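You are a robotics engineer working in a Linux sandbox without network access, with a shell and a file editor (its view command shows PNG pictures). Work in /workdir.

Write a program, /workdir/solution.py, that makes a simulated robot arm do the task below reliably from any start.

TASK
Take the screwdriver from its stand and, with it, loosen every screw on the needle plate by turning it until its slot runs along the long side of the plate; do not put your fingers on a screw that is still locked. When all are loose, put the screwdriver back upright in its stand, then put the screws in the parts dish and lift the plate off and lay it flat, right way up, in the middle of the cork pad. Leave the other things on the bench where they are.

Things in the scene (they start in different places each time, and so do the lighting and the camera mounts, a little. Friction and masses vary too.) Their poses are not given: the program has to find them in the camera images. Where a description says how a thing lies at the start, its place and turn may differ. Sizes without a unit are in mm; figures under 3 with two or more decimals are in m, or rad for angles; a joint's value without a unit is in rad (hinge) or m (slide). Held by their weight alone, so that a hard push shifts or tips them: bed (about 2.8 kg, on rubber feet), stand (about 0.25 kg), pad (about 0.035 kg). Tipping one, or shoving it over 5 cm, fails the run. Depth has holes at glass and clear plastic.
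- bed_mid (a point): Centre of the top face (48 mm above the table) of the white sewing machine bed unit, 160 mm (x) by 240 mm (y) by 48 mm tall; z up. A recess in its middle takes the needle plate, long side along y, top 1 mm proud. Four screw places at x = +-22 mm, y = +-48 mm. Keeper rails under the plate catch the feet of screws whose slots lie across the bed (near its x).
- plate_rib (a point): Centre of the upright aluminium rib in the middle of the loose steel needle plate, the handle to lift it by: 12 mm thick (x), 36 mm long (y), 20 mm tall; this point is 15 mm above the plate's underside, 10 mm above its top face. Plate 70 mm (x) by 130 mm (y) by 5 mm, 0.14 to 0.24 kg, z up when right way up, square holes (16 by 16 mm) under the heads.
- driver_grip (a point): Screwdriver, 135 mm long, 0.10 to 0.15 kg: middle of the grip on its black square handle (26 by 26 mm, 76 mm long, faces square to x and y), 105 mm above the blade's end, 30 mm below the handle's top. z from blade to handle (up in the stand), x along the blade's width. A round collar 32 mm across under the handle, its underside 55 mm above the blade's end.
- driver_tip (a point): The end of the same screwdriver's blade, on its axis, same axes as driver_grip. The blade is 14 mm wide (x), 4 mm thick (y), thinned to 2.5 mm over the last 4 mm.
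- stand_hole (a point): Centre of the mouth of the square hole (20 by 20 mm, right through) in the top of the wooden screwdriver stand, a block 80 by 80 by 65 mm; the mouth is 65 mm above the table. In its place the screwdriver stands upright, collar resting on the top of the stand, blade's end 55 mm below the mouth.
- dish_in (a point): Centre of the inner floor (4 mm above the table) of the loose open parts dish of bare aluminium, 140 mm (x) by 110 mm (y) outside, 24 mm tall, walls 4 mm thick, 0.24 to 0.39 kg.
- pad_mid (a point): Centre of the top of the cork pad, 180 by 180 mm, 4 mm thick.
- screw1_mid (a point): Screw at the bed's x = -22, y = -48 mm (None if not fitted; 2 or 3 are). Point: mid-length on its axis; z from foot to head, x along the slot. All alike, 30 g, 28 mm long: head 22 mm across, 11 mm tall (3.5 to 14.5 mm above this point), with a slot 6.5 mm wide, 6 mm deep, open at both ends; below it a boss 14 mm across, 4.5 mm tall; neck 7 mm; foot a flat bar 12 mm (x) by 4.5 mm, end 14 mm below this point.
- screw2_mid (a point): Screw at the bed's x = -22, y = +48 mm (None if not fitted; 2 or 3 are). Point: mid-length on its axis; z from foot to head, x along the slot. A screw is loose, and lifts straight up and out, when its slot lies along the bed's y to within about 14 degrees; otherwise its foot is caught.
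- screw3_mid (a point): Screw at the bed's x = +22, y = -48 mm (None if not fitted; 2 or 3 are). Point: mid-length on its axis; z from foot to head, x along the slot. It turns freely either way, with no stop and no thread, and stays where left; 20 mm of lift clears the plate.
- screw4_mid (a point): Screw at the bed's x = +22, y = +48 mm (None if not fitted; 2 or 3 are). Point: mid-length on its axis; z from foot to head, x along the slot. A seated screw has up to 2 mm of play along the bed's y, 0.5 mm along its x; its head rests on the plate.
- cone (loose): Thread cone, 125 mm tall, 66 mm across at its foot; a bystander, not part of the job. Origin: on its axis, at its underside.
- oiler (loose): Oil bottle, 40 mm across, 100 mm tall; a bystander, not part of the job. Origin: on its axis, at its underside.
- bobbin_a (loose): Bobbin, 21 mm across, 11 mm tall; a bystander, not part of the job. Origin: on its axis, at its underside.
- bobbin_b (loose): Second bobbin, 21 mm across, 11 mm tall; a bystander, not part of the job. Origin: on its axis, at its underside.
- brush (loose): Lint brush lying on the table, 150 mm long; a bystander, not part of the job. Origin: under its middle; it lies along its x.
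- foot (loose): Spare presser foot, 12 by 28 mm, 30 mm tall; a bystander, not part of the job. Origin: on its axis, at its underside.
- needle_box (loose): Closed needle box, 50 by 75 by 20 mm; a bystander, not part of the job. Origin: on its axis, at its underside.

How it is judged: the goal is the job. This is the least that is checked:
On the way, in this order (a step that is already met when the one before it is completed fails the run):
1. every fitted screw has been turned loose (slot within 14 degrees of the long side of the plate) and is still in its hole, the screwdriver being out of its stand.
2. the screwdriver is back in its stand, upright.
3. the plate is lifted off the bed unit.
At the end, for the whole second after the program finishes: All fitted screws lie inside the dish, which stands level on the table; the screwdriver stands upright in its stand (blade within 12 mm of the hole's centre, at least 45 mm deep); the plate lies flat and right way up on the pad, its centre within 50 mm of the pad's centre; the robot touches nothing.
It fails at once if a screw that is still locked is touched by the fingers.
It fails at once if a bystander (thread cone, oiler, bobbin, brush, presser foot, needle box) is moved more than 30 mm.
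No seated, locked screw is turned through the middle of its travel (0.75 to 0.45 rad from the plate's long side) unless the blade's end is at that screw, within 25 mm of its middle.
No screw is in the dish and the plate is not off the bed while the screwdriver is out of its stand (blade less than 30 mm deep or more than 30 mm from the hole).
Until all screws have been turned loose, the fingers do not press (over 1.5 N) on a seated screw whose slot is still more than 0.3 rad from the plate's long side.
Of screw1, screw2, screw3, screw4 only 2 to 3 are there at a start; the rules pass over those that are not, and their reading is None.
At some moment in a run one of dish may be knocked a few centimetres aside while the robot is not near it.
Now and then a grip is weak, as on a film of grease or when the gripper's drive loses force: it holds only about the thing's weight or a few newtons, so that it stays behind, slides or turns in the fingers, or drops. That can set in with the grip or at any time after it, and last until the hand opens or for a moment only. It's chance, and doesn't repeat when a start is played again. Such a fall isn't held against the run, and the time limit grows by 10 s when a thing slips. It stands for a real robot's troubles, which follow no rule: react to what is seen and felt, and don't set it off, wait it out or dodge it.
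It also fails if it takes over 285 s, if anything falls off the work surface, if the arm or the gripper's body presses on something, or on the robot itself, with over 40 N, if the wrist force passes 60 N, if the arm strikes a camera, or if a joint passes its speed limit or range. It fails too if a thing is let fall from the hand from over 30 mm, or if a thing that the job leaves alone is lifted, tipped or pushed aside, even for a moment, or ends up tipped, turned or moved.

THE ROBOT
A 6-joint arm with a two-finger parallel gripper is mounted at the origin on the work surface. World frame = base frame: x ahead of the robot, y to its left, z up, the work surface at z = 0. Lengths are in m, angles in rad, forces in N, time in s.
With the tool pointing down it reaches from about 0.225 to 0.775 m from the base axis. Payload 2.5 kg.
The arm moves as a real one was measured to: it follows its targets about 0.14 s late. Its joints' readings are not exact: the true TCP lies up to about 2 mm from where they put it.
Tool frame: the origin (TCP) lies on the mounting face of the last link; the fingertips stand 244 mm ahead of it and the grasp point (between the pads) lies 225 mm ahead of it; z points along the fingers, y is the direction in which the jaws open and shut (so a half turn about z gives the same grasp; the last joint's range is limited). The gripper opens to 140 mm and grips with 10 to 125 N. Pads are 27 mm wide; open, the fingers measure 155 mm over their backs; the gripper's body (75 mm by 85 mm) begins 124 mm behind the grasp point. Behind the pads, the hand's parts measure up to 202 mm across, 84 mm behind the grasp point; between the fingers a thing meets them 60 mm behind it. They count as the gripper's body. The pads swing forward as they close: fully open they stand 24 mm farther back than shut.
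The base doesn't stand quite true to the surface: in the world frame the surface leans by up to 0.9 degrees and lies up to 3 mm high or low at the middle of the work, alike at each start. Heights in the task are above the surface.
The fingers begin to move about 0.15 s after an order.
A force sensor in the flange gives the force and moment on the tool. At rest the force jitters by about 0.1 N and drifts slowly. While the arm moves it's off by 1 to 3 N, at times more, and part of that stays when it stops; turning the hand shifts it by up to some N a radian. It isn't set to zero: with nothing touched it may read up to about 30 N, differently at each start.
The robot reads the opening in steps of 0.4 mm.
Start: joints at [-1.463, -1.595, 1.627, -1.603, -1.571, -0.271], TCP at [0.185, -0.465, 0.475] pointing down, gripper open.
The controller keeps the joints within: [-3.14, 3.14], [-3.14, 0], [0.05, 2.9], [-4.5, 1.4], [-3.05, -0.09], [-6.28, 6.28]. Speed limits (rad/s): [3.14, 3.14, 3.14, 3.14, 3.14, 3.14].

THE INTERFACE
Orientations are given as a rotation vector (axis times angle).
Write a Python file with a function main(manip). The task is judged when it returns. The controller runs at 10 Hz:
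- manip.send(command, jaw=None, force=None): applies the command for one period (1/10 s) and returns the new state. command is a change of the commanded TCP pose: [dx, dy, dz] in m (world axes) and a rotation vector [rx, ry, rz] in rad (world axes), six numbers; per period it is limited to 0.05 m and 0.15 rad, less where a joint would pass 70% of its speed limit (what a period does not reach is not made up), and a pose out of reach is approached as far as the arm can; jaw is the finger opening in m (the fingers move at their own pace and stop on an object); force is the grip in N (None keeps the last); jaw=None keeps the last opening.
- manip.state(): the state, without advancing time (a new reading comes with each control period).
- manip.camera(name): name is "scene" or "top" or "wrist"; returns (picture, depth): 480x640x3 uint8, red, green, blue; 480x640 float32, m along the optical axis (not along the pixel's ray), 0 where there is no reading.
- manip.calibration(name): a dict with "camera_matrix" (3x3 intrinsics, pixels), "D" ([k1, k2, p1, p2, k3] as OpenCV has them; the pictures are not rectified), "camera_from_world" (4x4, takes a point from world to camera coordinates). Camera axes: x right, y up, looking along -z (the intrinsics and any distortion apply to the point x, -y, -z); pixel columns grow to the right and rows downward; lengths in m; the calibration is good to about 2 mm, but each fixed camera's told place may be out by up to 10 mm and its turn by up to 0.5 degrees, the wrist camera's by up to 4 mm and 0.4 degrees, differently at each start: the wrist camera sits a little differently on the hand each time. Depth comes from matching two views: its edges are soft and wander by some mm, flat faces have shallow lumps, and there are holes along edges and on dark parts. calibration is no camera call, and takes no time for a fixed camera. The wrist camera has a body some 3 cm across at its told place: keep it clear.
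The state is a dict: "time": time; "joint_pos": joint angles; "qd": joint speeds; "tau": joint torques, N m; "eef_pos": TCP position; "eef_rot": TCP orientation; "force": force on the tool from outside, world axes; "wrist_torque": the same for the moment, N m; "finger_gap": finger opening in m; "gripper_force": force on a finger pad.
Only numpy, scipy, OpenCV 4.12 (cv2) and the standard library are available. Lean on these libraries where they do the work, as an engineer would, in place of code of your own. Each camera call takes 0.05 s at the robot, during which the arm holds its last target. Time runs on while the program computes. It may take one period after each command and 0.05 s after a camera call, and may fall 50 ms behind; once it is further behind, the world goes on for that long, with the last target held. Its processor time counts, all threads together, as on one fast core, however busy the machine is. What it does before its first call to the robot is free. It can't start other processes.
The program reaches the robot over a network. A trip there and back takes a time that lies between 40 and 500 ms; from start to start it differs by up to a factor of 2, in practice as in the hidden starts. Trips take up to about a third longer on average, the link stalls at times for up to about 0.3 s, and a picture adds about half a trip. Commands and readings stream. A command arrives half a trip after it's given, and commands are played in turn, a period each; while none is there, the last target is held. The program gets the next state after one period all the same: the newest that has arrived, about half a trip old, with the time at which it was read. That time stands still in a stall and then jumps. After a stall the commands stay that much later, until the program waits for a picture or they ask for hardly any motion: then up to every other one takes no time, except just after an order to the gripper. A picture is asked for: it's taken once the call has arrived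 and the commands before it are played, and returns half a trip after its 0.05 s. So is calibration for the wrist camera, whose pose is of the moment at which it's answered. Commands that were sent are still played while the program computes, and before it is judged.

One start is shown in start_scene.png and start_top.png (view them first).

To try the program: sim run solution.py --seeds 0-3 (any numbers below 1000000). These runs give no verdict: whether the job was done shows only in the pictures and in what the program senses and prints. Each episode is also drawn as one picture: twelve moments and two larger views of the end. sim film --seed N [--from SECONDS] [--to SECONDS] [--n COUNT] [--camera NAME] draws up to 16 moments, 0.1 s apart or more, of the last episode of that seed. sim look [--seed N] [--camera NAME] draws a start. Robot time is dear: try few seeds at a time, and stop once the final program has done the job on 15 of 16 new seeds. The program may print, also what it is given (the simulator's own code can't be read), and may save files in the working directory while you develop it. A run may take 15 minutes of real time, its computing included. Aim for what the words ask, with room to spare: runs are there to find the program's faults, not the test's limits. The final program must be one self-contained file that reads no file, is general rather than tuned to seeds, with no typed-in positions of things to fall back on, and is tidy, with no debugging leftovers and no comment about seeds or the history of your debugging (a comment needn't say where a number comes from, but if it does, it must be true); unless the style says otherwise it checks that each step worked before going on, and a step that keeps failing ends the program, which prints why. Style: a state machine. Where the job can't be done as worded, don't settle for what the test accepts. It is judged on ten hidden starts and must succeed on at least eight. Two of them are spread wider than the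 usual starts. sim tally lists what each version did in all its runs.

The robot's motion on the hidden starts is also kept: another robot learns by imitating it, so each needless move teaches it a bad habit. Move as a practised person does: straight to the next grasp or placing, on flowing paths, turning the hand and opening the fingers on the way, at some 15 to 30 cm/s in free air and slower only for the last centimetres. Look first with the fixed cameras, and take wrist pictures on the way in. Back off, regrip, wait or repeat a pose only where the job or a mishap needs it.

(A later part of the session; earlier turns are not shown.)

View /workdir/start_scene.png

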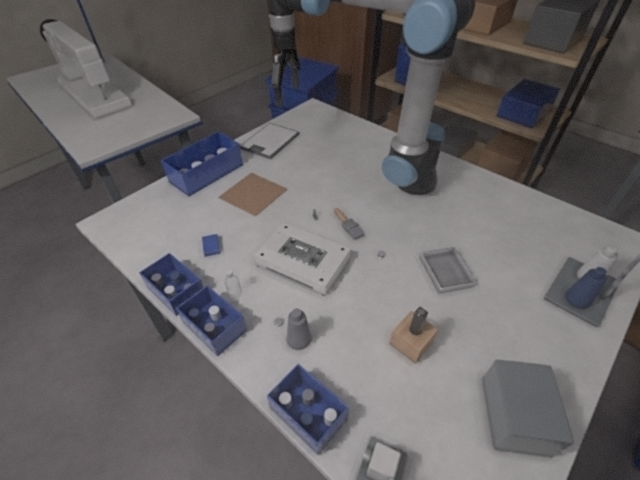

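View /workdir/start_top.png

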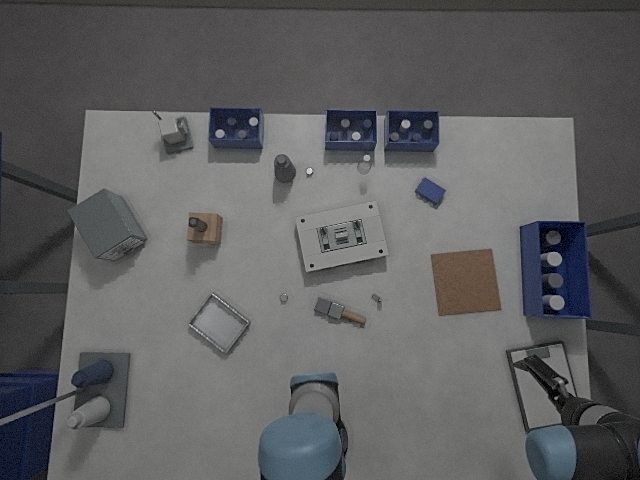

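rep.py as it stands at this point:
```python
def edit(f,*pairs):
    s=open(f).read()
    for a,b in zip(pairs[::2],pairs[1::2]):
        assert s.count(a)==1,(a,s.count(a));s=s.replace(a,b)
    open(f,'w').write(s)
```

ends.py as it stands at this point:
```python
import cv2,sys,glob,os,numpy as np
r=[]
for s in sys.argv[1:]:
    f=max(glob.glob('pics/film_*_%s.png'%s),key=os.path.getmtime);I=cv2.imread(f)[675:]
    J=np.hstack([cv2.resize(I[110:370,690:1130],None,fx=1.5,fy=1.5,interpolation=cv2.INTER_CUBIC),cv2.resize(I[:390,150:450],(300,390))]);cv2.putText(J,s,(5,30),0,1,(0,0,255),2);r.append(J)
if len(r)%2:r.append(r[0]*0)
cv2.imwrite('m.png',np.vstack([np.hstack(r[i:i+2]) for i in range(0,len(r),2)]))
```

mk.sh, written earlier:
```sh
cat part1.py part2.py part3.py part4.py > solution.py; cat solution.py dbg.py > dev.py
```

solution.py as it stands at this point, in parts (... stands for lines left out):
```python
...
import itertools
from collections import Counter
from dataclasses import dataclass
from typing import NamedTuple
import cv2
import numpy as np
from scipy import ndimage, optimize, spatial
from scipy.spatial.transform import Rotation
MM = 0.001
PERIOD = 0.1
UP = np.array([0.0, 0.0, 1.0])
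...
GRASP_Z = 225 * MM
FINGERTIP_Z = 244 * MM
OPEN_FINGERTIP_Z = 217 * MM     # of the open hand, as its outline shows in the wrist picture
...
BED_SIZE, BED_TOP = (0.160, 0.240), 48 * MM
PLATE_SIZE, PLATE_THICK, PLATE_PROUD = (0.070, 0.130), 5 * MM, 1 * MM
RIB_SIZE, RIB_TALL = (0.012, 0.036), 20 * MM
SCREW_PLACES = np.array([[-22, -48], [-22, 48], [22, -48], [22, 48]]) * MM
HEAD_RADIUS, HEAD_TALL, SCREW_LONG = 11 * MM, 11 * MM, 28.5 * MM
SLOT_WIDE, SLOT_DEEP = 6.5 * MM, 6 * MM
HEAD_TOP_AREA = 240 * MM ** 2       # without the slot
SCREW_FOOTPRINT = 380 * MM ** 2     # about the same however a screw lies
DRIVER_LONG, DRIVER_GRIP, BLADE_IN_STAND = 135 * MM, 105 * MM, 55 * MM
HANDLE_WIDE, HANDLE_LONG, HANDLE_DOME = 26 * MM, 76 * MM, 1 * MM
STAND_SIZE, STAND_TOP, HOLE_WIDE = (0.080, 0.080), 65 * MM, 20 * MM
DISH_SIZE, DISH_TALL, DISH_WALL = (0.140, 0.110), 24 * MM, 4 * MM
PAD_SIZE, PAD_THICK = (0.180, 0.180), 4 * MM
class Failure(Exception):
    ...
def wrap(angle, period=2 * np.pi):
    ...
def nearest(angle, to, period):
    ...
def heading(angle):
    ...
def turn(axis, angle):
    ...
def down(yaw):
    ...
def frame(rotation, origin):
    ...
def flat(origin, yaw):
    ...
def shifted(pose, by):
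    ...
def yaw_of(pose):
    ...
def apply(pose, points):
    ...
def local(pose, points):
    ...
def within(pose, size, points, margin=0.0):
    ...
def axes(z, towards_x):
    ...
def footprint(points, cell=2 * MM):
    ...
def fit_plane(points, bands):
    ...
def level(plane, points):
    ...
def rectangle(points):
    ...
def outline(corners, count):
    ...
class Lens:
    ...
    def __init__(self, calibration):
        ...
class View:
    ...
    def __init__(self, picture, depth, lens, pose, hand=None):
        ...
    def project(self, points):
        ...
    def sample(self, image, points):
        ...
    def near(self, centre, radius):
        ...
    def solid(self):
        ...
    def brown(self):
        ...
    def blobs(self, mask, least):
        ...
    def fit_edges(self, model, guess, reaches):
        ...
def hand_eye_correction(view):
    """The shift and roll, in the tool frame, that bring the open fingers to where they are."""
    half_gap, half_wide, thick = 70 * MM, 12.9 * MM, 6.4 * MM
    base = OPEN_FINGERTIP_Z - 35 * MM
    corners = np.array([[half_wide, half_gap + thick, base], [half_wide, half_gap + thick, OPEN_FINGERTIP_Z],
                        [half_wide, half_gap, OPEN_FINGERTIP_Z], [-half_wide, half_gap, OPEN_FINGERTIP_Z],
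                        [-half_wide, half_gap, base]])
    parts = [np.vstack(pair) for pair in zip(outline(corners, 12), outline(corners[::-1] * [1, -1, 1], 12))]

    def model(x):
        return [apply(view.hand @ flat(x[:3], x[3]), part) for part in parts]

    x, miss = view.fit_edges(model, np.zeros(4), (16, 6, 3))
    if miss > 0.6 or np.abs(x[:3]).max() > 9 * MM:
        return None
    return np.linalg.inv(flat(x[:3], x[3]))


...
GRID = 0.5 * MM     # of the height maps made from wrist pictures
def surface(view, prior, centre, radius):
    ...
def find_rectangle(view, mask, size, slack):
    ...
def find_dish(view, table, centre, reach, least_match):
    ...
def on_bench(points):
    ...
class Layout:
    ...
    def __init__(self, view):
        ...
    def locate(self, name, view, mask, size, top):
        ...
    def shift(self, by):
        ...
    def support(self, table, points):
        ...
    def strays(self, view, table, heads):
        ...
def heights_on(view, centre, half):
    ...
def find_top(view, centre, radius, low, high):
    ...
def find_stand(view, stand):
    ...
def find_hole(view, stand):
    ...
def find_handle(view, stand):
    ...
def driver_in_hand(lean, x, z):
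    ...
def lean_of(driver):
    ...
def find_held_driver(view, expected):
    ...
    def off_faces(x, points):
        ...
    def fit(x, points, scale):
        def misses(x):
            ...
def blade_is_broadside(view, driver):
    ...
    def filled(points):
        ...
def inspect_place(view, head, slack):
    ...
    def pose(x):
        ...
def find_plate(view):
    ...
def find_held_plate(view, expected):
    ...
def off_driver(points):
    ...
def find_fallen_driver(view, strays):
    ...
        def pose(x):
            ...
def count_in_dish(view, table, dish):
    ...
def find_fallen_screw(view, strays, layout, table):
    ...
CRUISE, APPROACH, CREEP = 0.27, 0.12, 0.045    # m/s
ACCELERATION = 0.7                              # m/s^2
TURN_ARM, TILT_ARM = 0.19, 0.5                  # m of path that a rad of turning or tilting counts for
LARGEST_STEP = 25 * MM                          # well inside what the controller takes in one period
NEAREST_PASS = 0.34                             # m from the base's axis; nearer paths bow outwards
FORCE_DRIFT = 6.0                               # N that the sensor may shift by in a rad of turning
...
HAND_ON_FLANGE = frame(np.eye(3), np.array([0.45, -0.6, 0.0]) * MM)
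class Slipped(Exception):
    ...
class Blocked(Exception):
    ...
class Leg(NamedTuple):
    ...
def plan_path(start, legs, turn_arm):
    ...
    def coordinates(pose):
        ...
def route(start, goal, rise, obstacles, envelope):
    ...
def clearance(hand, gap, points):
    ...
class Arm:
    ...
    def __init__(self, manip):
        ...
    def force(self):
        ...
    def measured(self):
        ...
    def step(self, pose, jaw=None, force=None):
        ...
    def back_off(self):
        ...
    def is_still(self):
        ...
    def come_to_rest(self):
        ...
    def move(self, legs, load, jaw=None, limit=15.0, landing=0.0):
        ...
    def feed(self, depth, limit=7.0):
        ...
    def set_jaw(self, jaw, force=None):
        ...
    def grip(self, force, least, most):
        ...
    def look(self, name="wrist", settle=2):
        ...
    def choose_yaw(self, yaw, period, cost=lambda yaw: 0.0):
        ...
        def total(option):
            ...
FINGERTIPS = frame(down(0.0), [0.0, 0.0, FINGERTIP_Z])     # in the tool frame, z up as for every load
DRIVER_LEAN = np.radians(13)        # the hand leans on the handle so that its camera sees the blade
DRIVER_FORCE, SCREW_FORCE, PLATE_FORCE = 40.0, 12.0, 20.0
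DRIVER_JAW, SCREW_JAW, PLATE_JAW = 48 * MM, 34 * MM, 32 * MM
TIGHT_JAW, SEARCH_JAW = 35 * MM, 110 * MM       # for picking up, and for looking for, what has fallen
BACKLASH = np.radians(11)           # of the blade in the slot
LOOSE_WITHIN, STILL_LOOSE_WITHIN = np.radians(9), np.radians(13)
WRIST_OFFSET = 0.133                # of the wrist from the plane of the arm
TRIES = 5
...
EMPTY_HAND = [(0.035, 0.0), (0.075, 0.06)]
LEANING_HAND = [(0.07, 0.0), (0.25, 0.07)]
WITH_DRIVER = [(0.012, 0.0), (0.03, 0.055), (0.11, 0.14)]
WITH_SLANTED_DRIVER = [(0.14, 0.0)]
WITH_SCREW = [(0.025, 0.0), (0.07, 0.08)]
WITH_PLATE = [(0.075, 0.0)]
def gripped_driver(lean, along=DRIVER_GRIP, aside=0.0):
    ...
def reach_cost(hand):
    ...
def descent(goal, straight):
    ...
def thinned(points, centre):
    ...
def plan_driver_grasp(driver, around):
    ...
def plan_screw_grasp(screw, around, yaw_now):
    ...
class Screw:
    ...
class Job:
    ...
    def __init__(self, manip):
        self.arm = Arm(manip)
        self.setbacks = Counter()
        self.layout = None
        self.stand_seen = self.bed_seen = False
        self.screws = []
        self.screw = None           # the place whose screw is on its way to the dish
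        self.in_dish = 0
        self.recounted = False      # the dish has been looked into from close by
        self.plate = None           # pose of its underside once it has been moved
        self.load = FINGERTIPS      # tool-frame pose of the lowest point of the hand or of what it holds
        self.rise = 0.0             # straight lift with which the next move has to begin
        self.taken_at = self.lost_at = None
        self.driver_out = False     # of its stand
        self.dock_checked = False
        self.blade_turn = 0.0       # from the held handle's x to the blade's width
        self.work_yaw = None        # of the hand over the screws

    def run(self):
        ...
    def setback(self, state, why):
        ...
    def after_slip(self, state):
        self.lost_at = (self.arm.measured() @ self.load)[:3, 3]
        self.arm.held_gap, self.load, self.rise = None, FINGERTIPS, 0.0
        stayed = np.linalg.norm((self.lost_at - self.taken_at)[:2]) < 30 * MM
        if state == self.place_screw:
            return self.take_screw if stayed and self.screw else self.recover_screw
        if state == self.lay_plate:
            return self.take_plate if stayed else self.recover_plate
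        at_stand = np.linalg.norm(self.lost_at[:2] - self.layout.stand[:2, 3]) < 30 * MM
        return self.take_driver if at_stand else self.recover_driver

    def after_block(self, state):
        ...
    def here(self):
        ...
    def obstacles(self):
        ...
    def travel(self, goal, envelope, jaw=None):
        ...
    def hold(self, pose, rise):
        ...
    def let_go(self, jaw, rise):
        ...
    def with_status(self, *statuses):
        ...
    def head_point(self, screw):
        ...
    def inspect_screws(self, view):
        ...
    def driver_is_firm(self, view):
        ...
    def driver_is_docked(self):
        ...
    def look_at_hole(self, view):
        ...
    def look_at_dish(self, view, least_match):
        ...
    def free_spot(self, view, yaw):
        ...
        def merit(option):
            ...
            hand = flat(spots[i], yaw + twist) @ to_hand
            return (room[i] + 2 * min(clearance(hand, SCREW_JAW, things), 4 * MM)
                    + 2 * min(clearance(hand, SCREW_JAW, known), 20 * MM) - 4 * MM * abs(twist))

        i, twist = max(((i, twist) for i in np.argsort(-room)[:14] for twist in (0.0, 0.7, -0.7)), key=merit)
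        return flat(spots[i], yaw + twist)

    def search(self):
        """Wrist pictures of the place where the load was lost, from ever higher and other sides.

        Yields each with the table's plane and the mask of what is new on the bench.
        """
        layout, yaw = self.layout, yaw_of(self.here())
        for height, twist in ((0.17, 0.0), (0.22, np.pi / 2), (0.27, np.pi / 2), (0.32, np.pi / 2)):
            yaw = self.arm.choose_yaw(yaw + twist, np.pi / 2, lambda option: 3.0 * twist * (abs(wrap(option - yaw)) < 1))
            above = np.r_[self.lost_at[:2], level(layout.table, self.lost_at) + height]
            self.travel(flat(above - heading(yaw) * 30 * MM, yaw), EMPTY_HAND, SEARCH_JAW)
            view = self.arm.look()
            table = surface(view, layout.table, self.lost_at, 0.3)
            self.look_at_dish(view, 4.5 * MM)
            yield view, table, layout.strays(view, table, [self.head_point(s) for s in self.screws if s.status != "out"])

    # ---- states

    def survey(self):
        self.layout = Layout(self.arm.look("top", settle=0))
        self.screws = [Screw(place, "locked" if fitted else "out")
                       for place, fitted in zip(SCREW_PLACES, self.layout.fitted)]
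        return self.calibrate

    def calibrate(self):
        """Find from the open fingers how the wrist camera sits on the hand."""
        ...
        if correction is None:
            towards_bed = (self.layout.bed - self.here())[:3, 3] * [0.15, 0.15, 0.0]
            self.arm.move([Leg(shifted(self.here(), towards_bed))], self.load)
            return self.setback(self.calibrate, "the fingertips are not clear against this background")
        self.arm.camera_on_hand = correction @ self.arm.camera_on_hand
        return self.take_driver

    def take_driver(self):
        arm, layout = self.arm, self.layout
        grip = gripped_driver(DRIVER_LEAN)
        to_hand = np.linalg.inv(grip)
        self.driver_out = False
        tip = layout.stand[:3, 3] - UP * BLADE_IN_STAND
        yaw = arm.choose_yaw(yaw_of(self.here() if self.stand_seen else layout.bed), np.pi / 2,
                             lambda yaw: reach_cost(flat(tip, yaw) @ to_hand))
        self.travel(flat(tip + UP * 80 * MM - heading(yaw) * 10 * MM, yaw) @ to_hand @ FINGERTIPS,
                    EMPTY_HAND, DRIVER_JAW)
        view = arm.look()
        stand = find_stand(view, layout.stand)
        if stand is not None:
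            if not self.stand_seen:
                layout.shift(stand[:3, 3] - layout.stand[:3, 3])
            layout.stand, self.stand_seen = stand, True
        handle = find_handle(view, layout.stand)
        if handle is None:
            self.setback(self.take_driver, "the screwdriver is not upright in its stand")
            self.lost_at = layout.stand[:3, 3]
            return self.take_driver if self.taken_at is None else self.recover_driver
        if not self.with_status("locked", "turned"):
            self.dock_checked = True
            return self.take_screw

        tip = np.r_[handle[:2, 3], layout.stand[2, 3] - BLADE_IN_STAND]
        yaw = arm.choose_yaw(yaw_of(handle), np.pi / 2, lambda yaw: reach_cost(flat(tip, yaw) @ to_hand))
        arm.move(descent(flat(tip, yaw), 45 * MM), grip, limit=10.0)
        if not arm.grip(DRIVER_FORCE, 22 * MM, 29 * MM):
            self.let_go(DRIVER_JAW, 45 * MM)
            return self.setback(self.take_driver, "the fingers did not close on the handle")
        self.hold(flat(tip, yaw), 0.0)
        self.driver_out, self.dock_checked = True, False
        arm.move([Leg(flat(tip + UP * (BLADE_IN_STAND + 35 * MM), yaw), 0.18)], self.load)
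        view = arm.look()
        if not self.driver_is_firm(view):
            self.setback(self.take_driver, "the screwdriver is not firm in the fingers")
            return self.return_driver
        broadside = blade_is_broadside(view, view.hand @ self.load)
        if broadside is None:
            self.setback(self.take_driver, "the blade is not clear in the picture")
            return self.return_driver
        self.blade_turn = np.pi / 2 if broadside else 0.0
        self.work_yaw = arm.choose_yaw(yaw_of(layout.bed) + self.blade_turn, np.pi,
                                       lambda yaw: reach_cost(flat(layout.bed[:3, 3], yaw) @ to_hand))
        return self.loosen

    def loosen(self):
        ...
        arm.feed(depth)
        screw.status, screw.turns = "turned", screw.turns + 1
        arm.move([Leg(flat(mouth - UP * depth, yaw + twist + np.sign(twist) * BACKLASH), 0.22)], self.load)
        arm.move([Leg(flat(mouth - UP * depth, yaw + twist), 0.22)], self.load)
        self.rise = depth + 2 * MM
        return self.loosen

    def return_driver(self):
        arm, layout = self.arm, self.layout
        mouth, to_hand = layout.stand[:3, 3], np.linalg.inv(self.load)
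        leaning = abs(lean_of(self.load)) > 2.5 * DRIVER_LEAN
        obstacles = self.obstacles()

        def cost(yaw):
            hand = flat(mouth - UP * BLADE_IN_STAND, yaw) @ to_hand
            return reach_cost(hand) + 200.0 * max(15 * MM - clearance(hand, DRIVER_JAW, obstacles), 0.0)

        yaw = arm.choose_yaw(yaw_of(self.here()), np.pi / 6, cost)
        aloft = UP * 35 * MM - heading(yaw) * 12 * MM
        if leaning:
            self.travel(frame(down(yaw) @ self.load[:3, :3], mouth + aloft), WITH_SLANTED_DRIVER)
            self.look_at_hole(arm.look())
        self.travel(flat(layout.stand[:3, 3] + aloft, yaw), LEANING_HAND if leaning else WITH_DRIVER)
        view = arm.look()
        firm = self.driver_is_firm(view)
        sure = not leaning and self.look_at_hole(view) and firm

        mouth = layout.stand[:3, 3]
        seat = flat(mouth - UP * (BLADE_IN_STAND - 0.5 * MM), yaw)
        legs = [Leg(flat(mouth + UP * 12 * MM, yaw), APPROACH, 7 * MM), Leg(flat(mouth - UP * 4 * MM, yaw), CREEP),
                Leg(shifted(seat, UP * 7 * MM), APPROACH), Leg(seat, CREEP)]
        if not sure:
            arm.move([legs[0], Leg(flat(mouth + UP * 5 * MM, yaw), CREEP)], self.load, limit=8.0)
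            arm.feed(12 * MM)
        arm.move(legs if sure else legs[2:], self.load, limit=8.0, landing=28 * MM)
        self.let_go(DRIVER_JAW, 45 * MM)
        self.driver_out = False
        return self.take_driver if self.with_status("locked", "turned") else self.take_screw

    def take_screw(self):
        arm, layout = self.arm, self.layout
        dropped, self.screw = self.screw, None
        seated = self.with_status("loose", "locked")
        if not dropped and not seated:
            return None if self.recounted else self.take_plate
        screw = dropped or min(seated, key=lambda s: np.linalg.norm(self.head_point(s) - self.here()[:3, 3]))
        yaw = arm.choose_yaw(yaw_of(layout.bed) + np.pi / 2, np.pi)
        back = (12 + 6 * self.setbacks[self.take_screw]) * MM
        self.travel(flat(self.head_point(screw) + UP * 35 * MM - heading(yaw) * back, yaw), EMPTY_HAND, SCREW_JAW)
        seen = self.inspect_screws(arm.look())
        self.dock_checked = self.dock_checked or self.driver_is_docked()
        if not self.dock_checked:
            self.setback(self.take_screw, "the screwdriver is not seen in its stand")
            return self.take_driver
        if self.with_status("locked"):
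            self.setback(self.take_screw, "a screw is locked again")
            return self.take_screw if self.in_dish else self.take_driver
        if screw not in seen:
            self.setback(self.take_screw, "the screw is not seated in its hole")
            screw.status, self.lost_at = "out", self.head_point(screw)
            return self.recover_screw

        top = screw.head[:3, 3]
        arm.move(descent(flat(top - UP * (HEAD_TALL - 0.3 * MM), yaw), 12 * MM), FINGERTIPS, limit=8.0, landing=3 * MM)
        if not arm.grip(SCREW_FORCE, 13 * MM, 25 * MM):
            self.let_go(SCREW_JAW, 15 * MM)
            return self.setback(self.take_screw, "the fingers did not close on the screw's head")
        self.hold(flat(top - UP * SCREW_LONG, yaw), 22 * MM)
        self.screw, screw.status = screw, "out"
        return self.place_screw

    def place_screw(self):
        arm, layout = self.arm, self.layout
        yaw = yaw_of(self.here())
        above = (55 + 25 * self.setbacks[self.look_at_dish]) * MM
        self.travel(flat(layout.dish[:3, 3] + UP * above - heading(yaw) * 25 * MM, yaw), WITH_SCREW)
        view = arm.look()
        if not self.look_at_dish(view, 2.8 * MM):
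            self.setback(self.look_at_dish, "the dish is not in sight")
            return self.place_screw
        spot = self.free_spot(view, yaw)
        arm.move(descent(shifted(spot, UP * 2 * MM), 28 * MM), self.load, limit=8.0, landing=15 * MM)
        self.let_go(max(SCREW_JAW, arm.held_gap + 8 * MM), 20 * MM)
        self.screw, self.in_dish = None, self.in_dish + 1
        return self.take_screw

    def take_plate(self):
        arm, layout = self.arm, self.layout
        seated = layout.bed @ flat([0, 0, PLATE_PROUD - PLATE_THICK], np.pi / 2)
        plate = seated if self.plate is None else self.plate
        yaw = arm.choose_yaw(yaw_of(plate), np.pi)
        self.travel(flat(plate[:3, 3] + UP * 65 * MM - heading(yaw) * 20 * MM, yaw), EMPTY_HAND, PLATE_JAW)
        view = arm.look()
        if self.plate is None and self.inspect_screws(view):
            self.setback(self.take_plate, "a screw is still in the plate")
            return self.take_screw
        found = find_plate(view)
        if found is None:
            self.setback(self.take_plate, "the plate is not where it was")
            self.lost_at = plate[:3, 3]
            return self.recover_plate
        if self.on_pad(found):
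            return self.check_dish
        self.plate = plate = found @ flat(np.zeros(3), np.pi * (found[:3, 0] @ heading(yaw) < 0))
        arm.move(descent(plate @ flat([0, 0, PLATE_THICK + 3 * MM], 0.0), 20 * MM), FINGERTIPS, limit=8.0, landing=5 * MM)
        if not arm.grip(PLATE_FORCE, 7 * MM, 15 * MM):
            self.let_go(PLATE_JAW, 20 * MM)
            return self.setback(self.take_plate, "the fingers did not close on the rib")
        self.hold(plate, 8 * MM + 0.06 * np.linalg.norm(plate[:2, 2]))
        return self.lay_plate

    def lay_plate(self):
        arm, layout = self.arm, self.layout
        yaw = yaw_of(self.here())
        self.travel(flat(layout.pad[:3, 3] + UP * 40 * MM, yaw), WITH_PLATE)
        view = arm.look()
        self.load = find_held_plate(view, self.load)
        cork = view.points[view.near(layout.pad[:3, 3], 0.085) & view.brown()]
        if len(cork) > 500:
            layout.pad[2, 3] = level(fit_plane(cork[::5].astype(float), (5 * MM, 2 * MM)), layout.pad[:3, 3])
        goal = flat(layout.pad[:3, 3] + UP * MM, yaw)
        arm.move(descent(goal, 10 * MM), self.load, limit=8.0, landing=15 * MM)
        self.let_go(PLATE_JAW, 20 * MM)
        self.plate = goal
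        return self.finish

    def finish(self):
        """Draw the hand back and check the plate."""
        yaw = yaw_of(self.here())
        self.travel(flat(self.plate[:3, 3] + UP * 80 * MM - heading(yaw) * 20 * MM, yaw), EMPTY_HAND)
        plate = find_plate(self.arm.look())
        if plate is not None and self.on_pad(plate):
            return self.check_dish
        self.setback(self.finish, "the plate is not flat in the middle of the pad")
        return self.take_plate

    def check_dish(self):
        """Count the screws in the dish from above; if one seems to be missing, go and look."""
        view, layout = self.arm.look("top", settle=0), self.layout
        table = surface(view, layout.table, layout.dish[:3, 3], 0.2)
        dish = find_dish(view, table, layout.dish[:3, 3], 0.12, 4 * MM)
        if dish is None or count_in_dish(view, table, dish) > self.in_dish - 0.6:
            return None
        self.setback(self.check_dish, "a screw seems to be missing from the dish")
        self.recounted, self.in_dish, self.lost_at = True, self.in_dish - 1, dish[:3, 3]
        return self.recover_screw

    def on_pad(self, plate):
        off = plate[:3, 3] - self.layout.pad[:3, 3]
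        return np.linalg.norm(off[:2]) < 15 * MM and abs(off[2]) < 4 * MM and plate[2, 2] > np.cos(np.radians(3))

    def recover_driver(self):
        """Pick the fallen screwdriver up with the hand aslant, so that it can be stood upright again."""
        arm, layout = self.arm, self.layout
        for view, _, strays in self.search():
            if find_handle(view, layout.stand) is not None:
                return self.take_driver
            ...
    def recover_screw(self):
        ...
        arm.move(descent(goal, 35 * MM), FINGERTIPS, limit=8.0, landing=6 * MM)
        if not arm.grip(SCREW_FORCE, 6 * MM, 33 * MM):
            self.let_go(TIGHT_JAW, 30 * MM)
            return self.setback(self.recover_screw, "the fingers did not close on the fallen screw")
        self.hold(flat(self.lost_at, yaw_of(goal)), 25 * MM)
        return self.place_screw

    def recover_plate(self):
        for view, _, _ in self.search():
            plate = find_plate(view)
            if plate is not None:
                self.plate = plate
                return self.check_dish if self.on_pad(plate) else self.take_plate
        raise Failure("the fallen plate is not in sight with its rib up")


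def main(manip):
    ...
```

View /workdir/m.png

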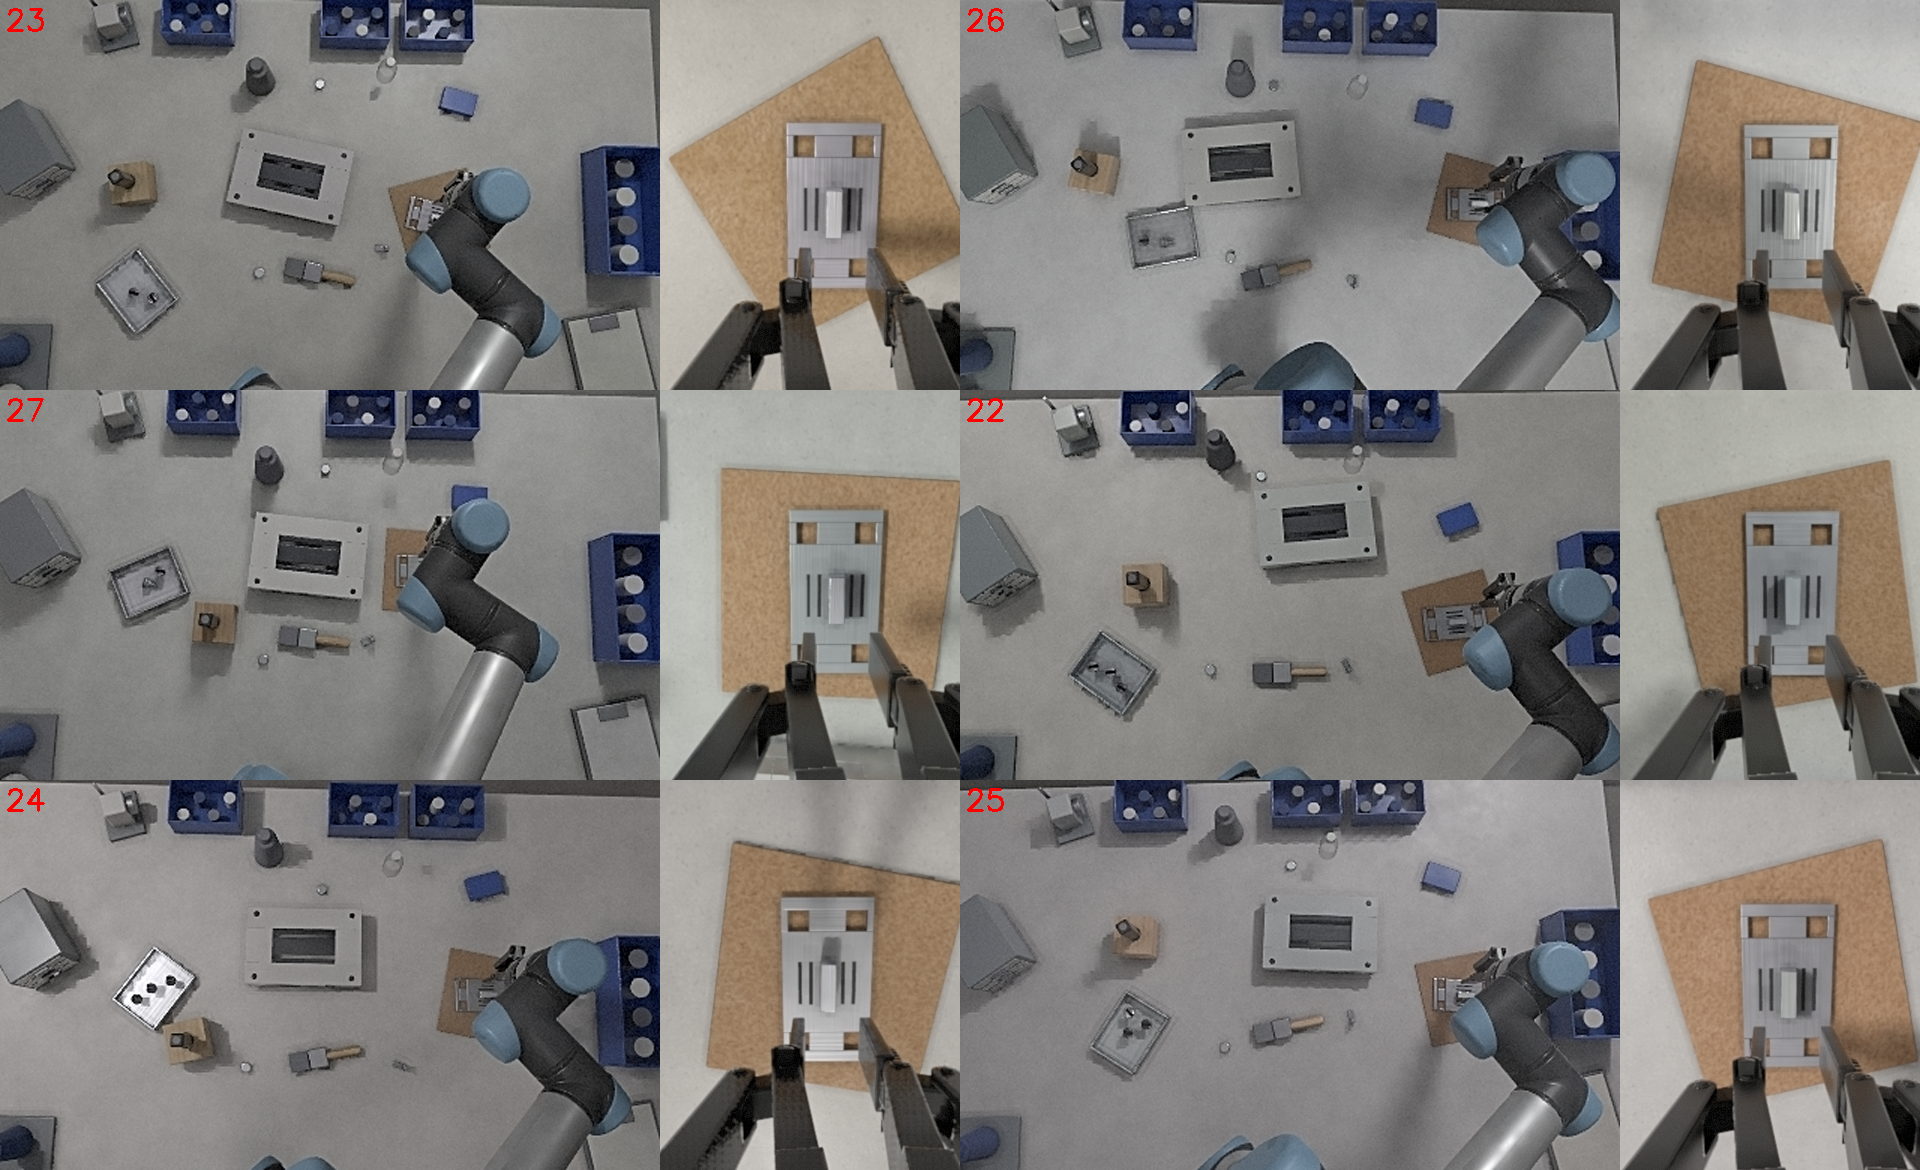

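```bash
cd /workdir; python3 -c "
import cv2,numpy as np
a=cv2.imread('pics/film_104_23.png');b=cv2.imread('pics/film_105_23.png')
cv2.imwrite('m.png',np.vstack([cv2.resize(np.vstack([a[i*225+60:i*225+200] for i in range(3)]),None,fx=1.5,fy=1.5),cv2.resize(np.hstack([a[785:1045,690:1090],b[785:1045,690:1090]]),None,fx=2.25,fy=2.25)]))"
```

View /workdir/m.png

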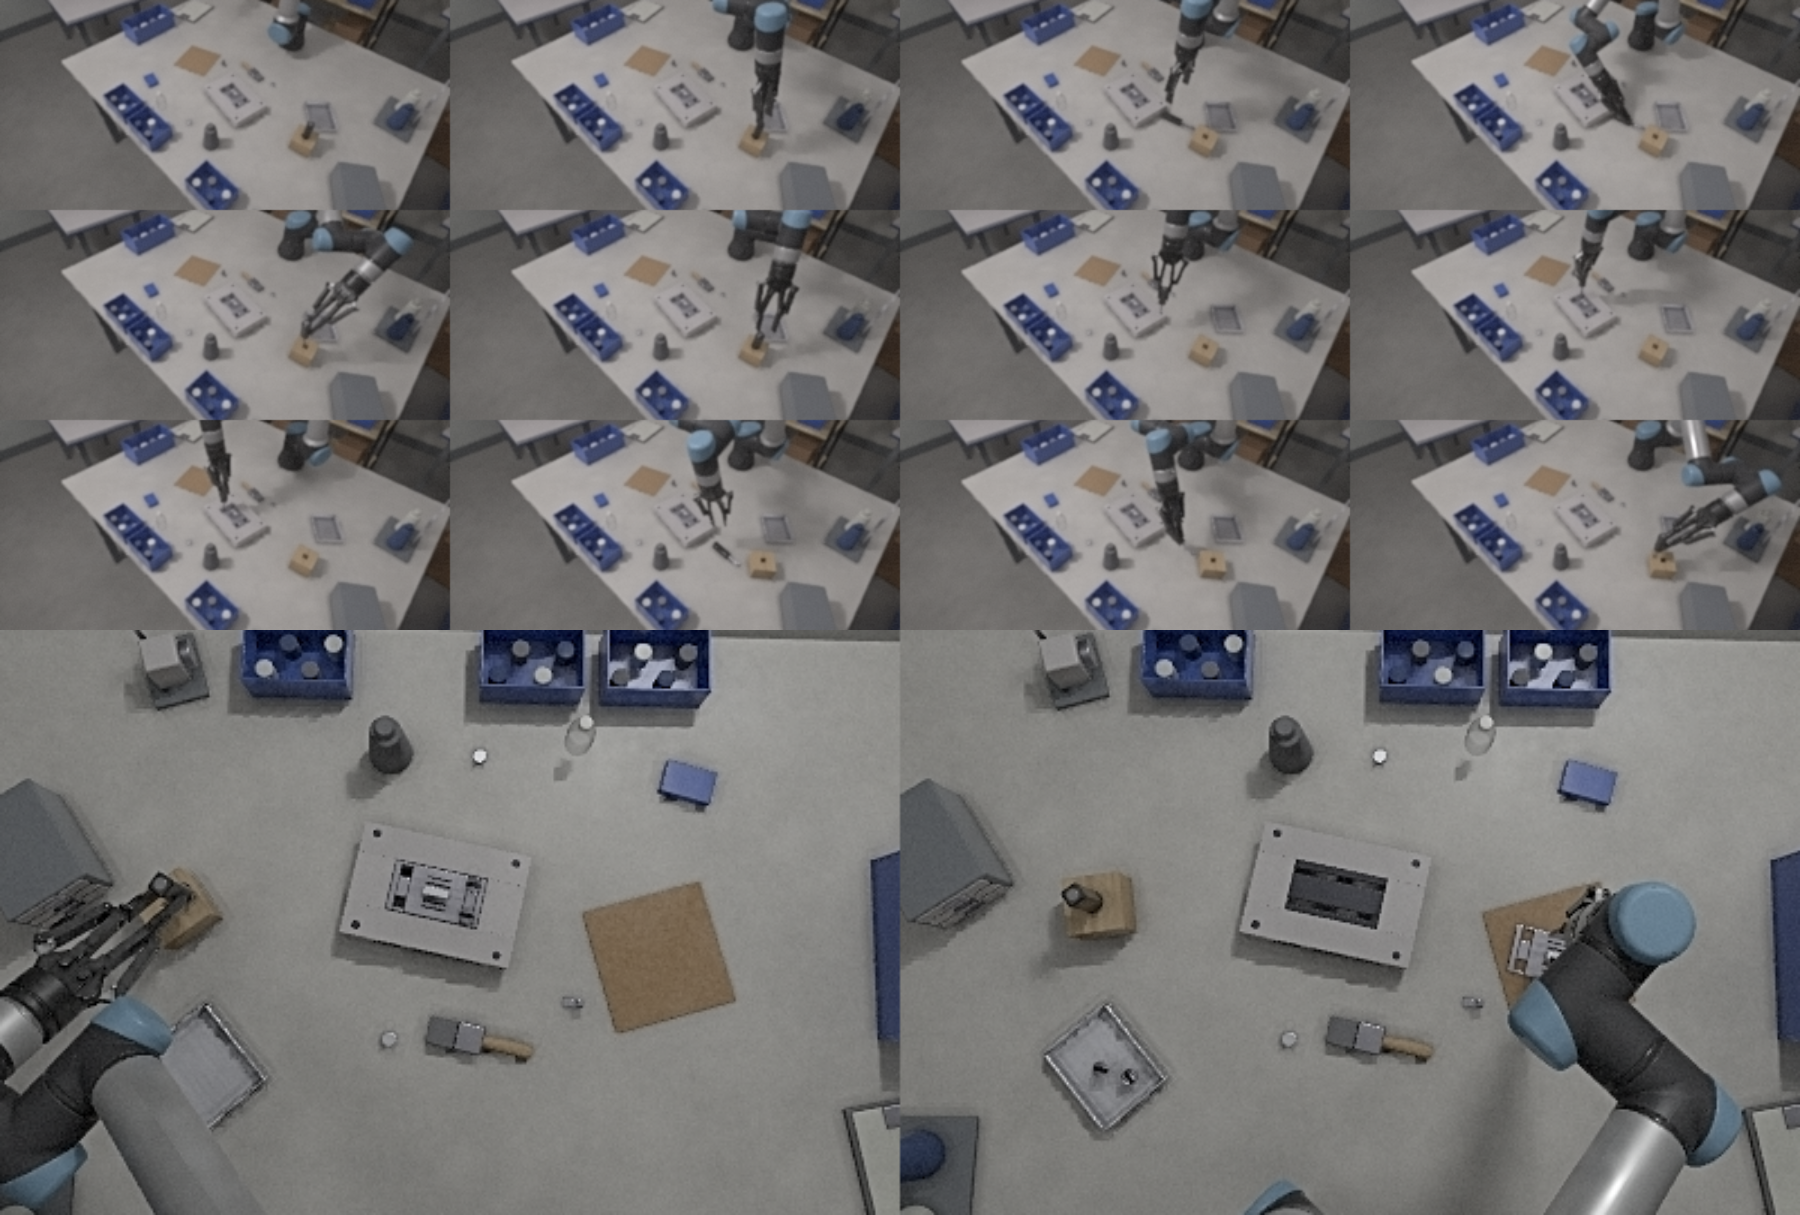

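```bash
cd /workdir; python3 - <<'E'
from rep import edit
edit('part4.py','''            self.travel(frame(down(yaw) @ self.load[:3, :3], mouth + aloft), WITH_SLANTED_DRIVER)
''','''            short_of_hole = mouth + aloft - heading(yaw) * 25 * MM
            self.travel(frame(down(yaw) @ self.load[:3, :3], short_of_hole), WITH_SLANTED_DRIVER)
''','return None if self.recounted else self.take_plate','return self.take_plate','if dish is None or count_in','if self.recounted or dish is None or count_in',
'''    def return_driver(self):
''','''    def return_driver(self):
        """Put the screwdriver in its stand; feel the way in unless both the hole and the grip are certain."""
''','''    def take_driver(self):
''','''    def take_driver(self):
        """Grip the handle, lift, and see how the blade lies."""
''','''    def take_screw(self):
''','''    def take_screw(self):
        """Pinch the nearest loose screw across its slot."""
''','''    def place_screw(self):
''','''    def place_screw(self):
        """Carry the screw over the dish, see where that is now, and set the screw down in it."""
''','''    def take_plate(self):
''','''    def take_plate(self):
        """Grip the plate by its rib, wherever it lies."""
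''','''    def lay_plate(self):
''','''    def lay_plate(self):
        """Carry the plate over the pad and lay it down level."""
''','''    def recover_plate(self):
''','''    def recover_plate(self):
        """Find the fallen plate."""
''','''    def survey(self):
''','''    def survey(self):
        """Find the things from above."""
''','self.dock_checked = False\n        self.blade','self.dock_checked = False   # it has been seen back in its stand\n        self.blade',
'''    def on_pad(self, plate):
        off = plate[:3, 3] - self.layout.pad[:3, 3]
        return np.linalg.norm(off[:2]) < 15 * MM and abs(off[2]) < 4 * MM and plate[2, 2] > np.cos(np.radians(3))

''','','''    def search(self):''','''    def on_pad(self, plate):
        off = plate[:3, 3] - self.layout.pad[:3, 3]
        return np.linalg.norm(off[:2]) < 15 * MM and abs(off[2]) < 4 * MM and plate[2, 2] > np.cos(np.radians(3))

    def search(self):''',
'''        layout, yaw = self.layout, yaw_of(self.here())
        for height, twist in ((0.17, 0.0), (0.22, np.pi / 2), (0.27, np.pi / 2), (0.32, np.pi / 2)):
            yaw = self.arm.choose_yaw(yaw + twist, np.pi / 2, lambda option: 3.0 * twist * (abs(wrap(option - yaw)) < 1))
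''','''        layout, yaw = self.layout, yaw_of(self.here())
        quarter = np.copysign(np.pi / 2, self.arm.state["joint_pos"][5])     # the way that unwinds the last joint
        for height, twist in ((0.17, 0.0), (0.22, quarter), (0.27, quarter), (0.32, quarter)):
            yaw += twist
''','''            yield view, table, layout.strays(view, table, [self.head_point(s) for s in self.screws if s.status != "out"])''','''            heads = [self.head_point(screw) for screw in self.screws if screw.status != "out"]
            yield view, table, layout.strays(view, table, heads)''',
'''        arm.move(descent(plate @ flat([0, 0, PLATE_THICK + 3 * MM], 0.0), 20 * MM), FINGERTIPS, limit=8.0, landing=5 * MM)''','''        tips = plate @ flat(UP * (PLATE_THICK + 3 * MM), 0.0)
        arm.move(descent(tips, 20 * MM), FINGERTIPS, limit=8.0, landing=5 * MM)''')
edit('part1.py','70 * MM, 12.9 * MM, 6.4 * MM','70 * MM, 12.9 * MM, 6.4 * MM     # as the pads\' outlines show')
E
sh mk.sh; awk 'length>120{print FNR": "length}' solution.py; python3 - <<'E'
import re
s=open('/workdir/solution.py').read()
for n in set(re.findall(r'\b[A-Z][A-Z_]{2,}\b',s))|set(re.findall(r'def (\w+)',s)):
    if len(re.findall(r'\b'+n+r'\b',s))<2: print('once',n)
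E
grep -n -i -E "seed|debug|open\(" solution.py; md5sum solution.py; sim run solution.py --seeds 300-307 | grep -v drawn; python3 ends.py 300 301 302 303 304 305 306 307
```

View /workdir/m.png

```text
once MORPH_CLOSE
once main
once BORDER_CONSTANT
once MORPH_TOPHAT
once INTER_CUBIC
once INTER_LINEAR
once CC_STAT_AREA
once TM_CCORR
87e5d47e8589968f94676de5a0d7e5da  solution.py
seed 300: ran (48.46 s, 0.43 s of it while the program computed)
  peaks (forces smoothed over 0.04 s; joint_speed as a share of its limit): {'wrist_N': 4.96, 'joint_speed': 0.46}
  printed:
    done
seed 301: ran (50.86 s, 0.38 s of it while the program computed)
  peaks (forces smoothed over 0.04 s; joint_speed as a share of its limit): {'wrist_N': 4.19, 'joint_speed': 0.4}
  printed:
    done
seed 302: ran (63.13 s, 0.61 s of it while the program computed)
  peaks (forces smoothed over 0.04 s; joint_speed as a share of its limit): {'wrist_N': 4.53, 'joint_speed': 0.52}
  printed:
    done
seed 303: ran (48.39 s, 0.38 s of it while the program computed)
  peaks (forces smoothed over 0.04 s; joint_speed as a share of its limit): {'wrist_N': 5.86, 'joint_speed': 0.4}
  printed:
    done
seed 304: ran (64.89 s, 0.63 s of it while the program computed)
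  peaks (forces smoothed over 0.04 s; joint_speed as a share of its limit): {'wrist_N': 3.29, 'joint_speed': 0.42}
  printed:
    done
seed 305: ran (67.67 s, 0.57 s of it while the program computed)
  peaks (forces smoothed over 0.04 s; joint_speed as a share of its limit): {'wrist_N': 2.72, 'joint_speed': 0.45}
  printed:
    7.7 s, take_driver: the load slipped out of the fingers
    done
seed 306: ran (53.88 s, 0.55 s of it while the program computed)
  peaks (forces smoothed over 0.04 s; joint_speed as a share of its limit): {'wrist_N': 3.56, 'joint_speed': 0.4}
  printed:
    45.4 s, lay_plate: the load slipped out of the fingers
    done
seed 307: ran (51.02 s, 0.4 s of it while the program computed)
  peaks (forces smoothed over 0.04 s; joint_speed as a share of its limit): {'wrist_N': 3.0, 'joint_speed': 0.39}
  printed:
    done
8 run
```

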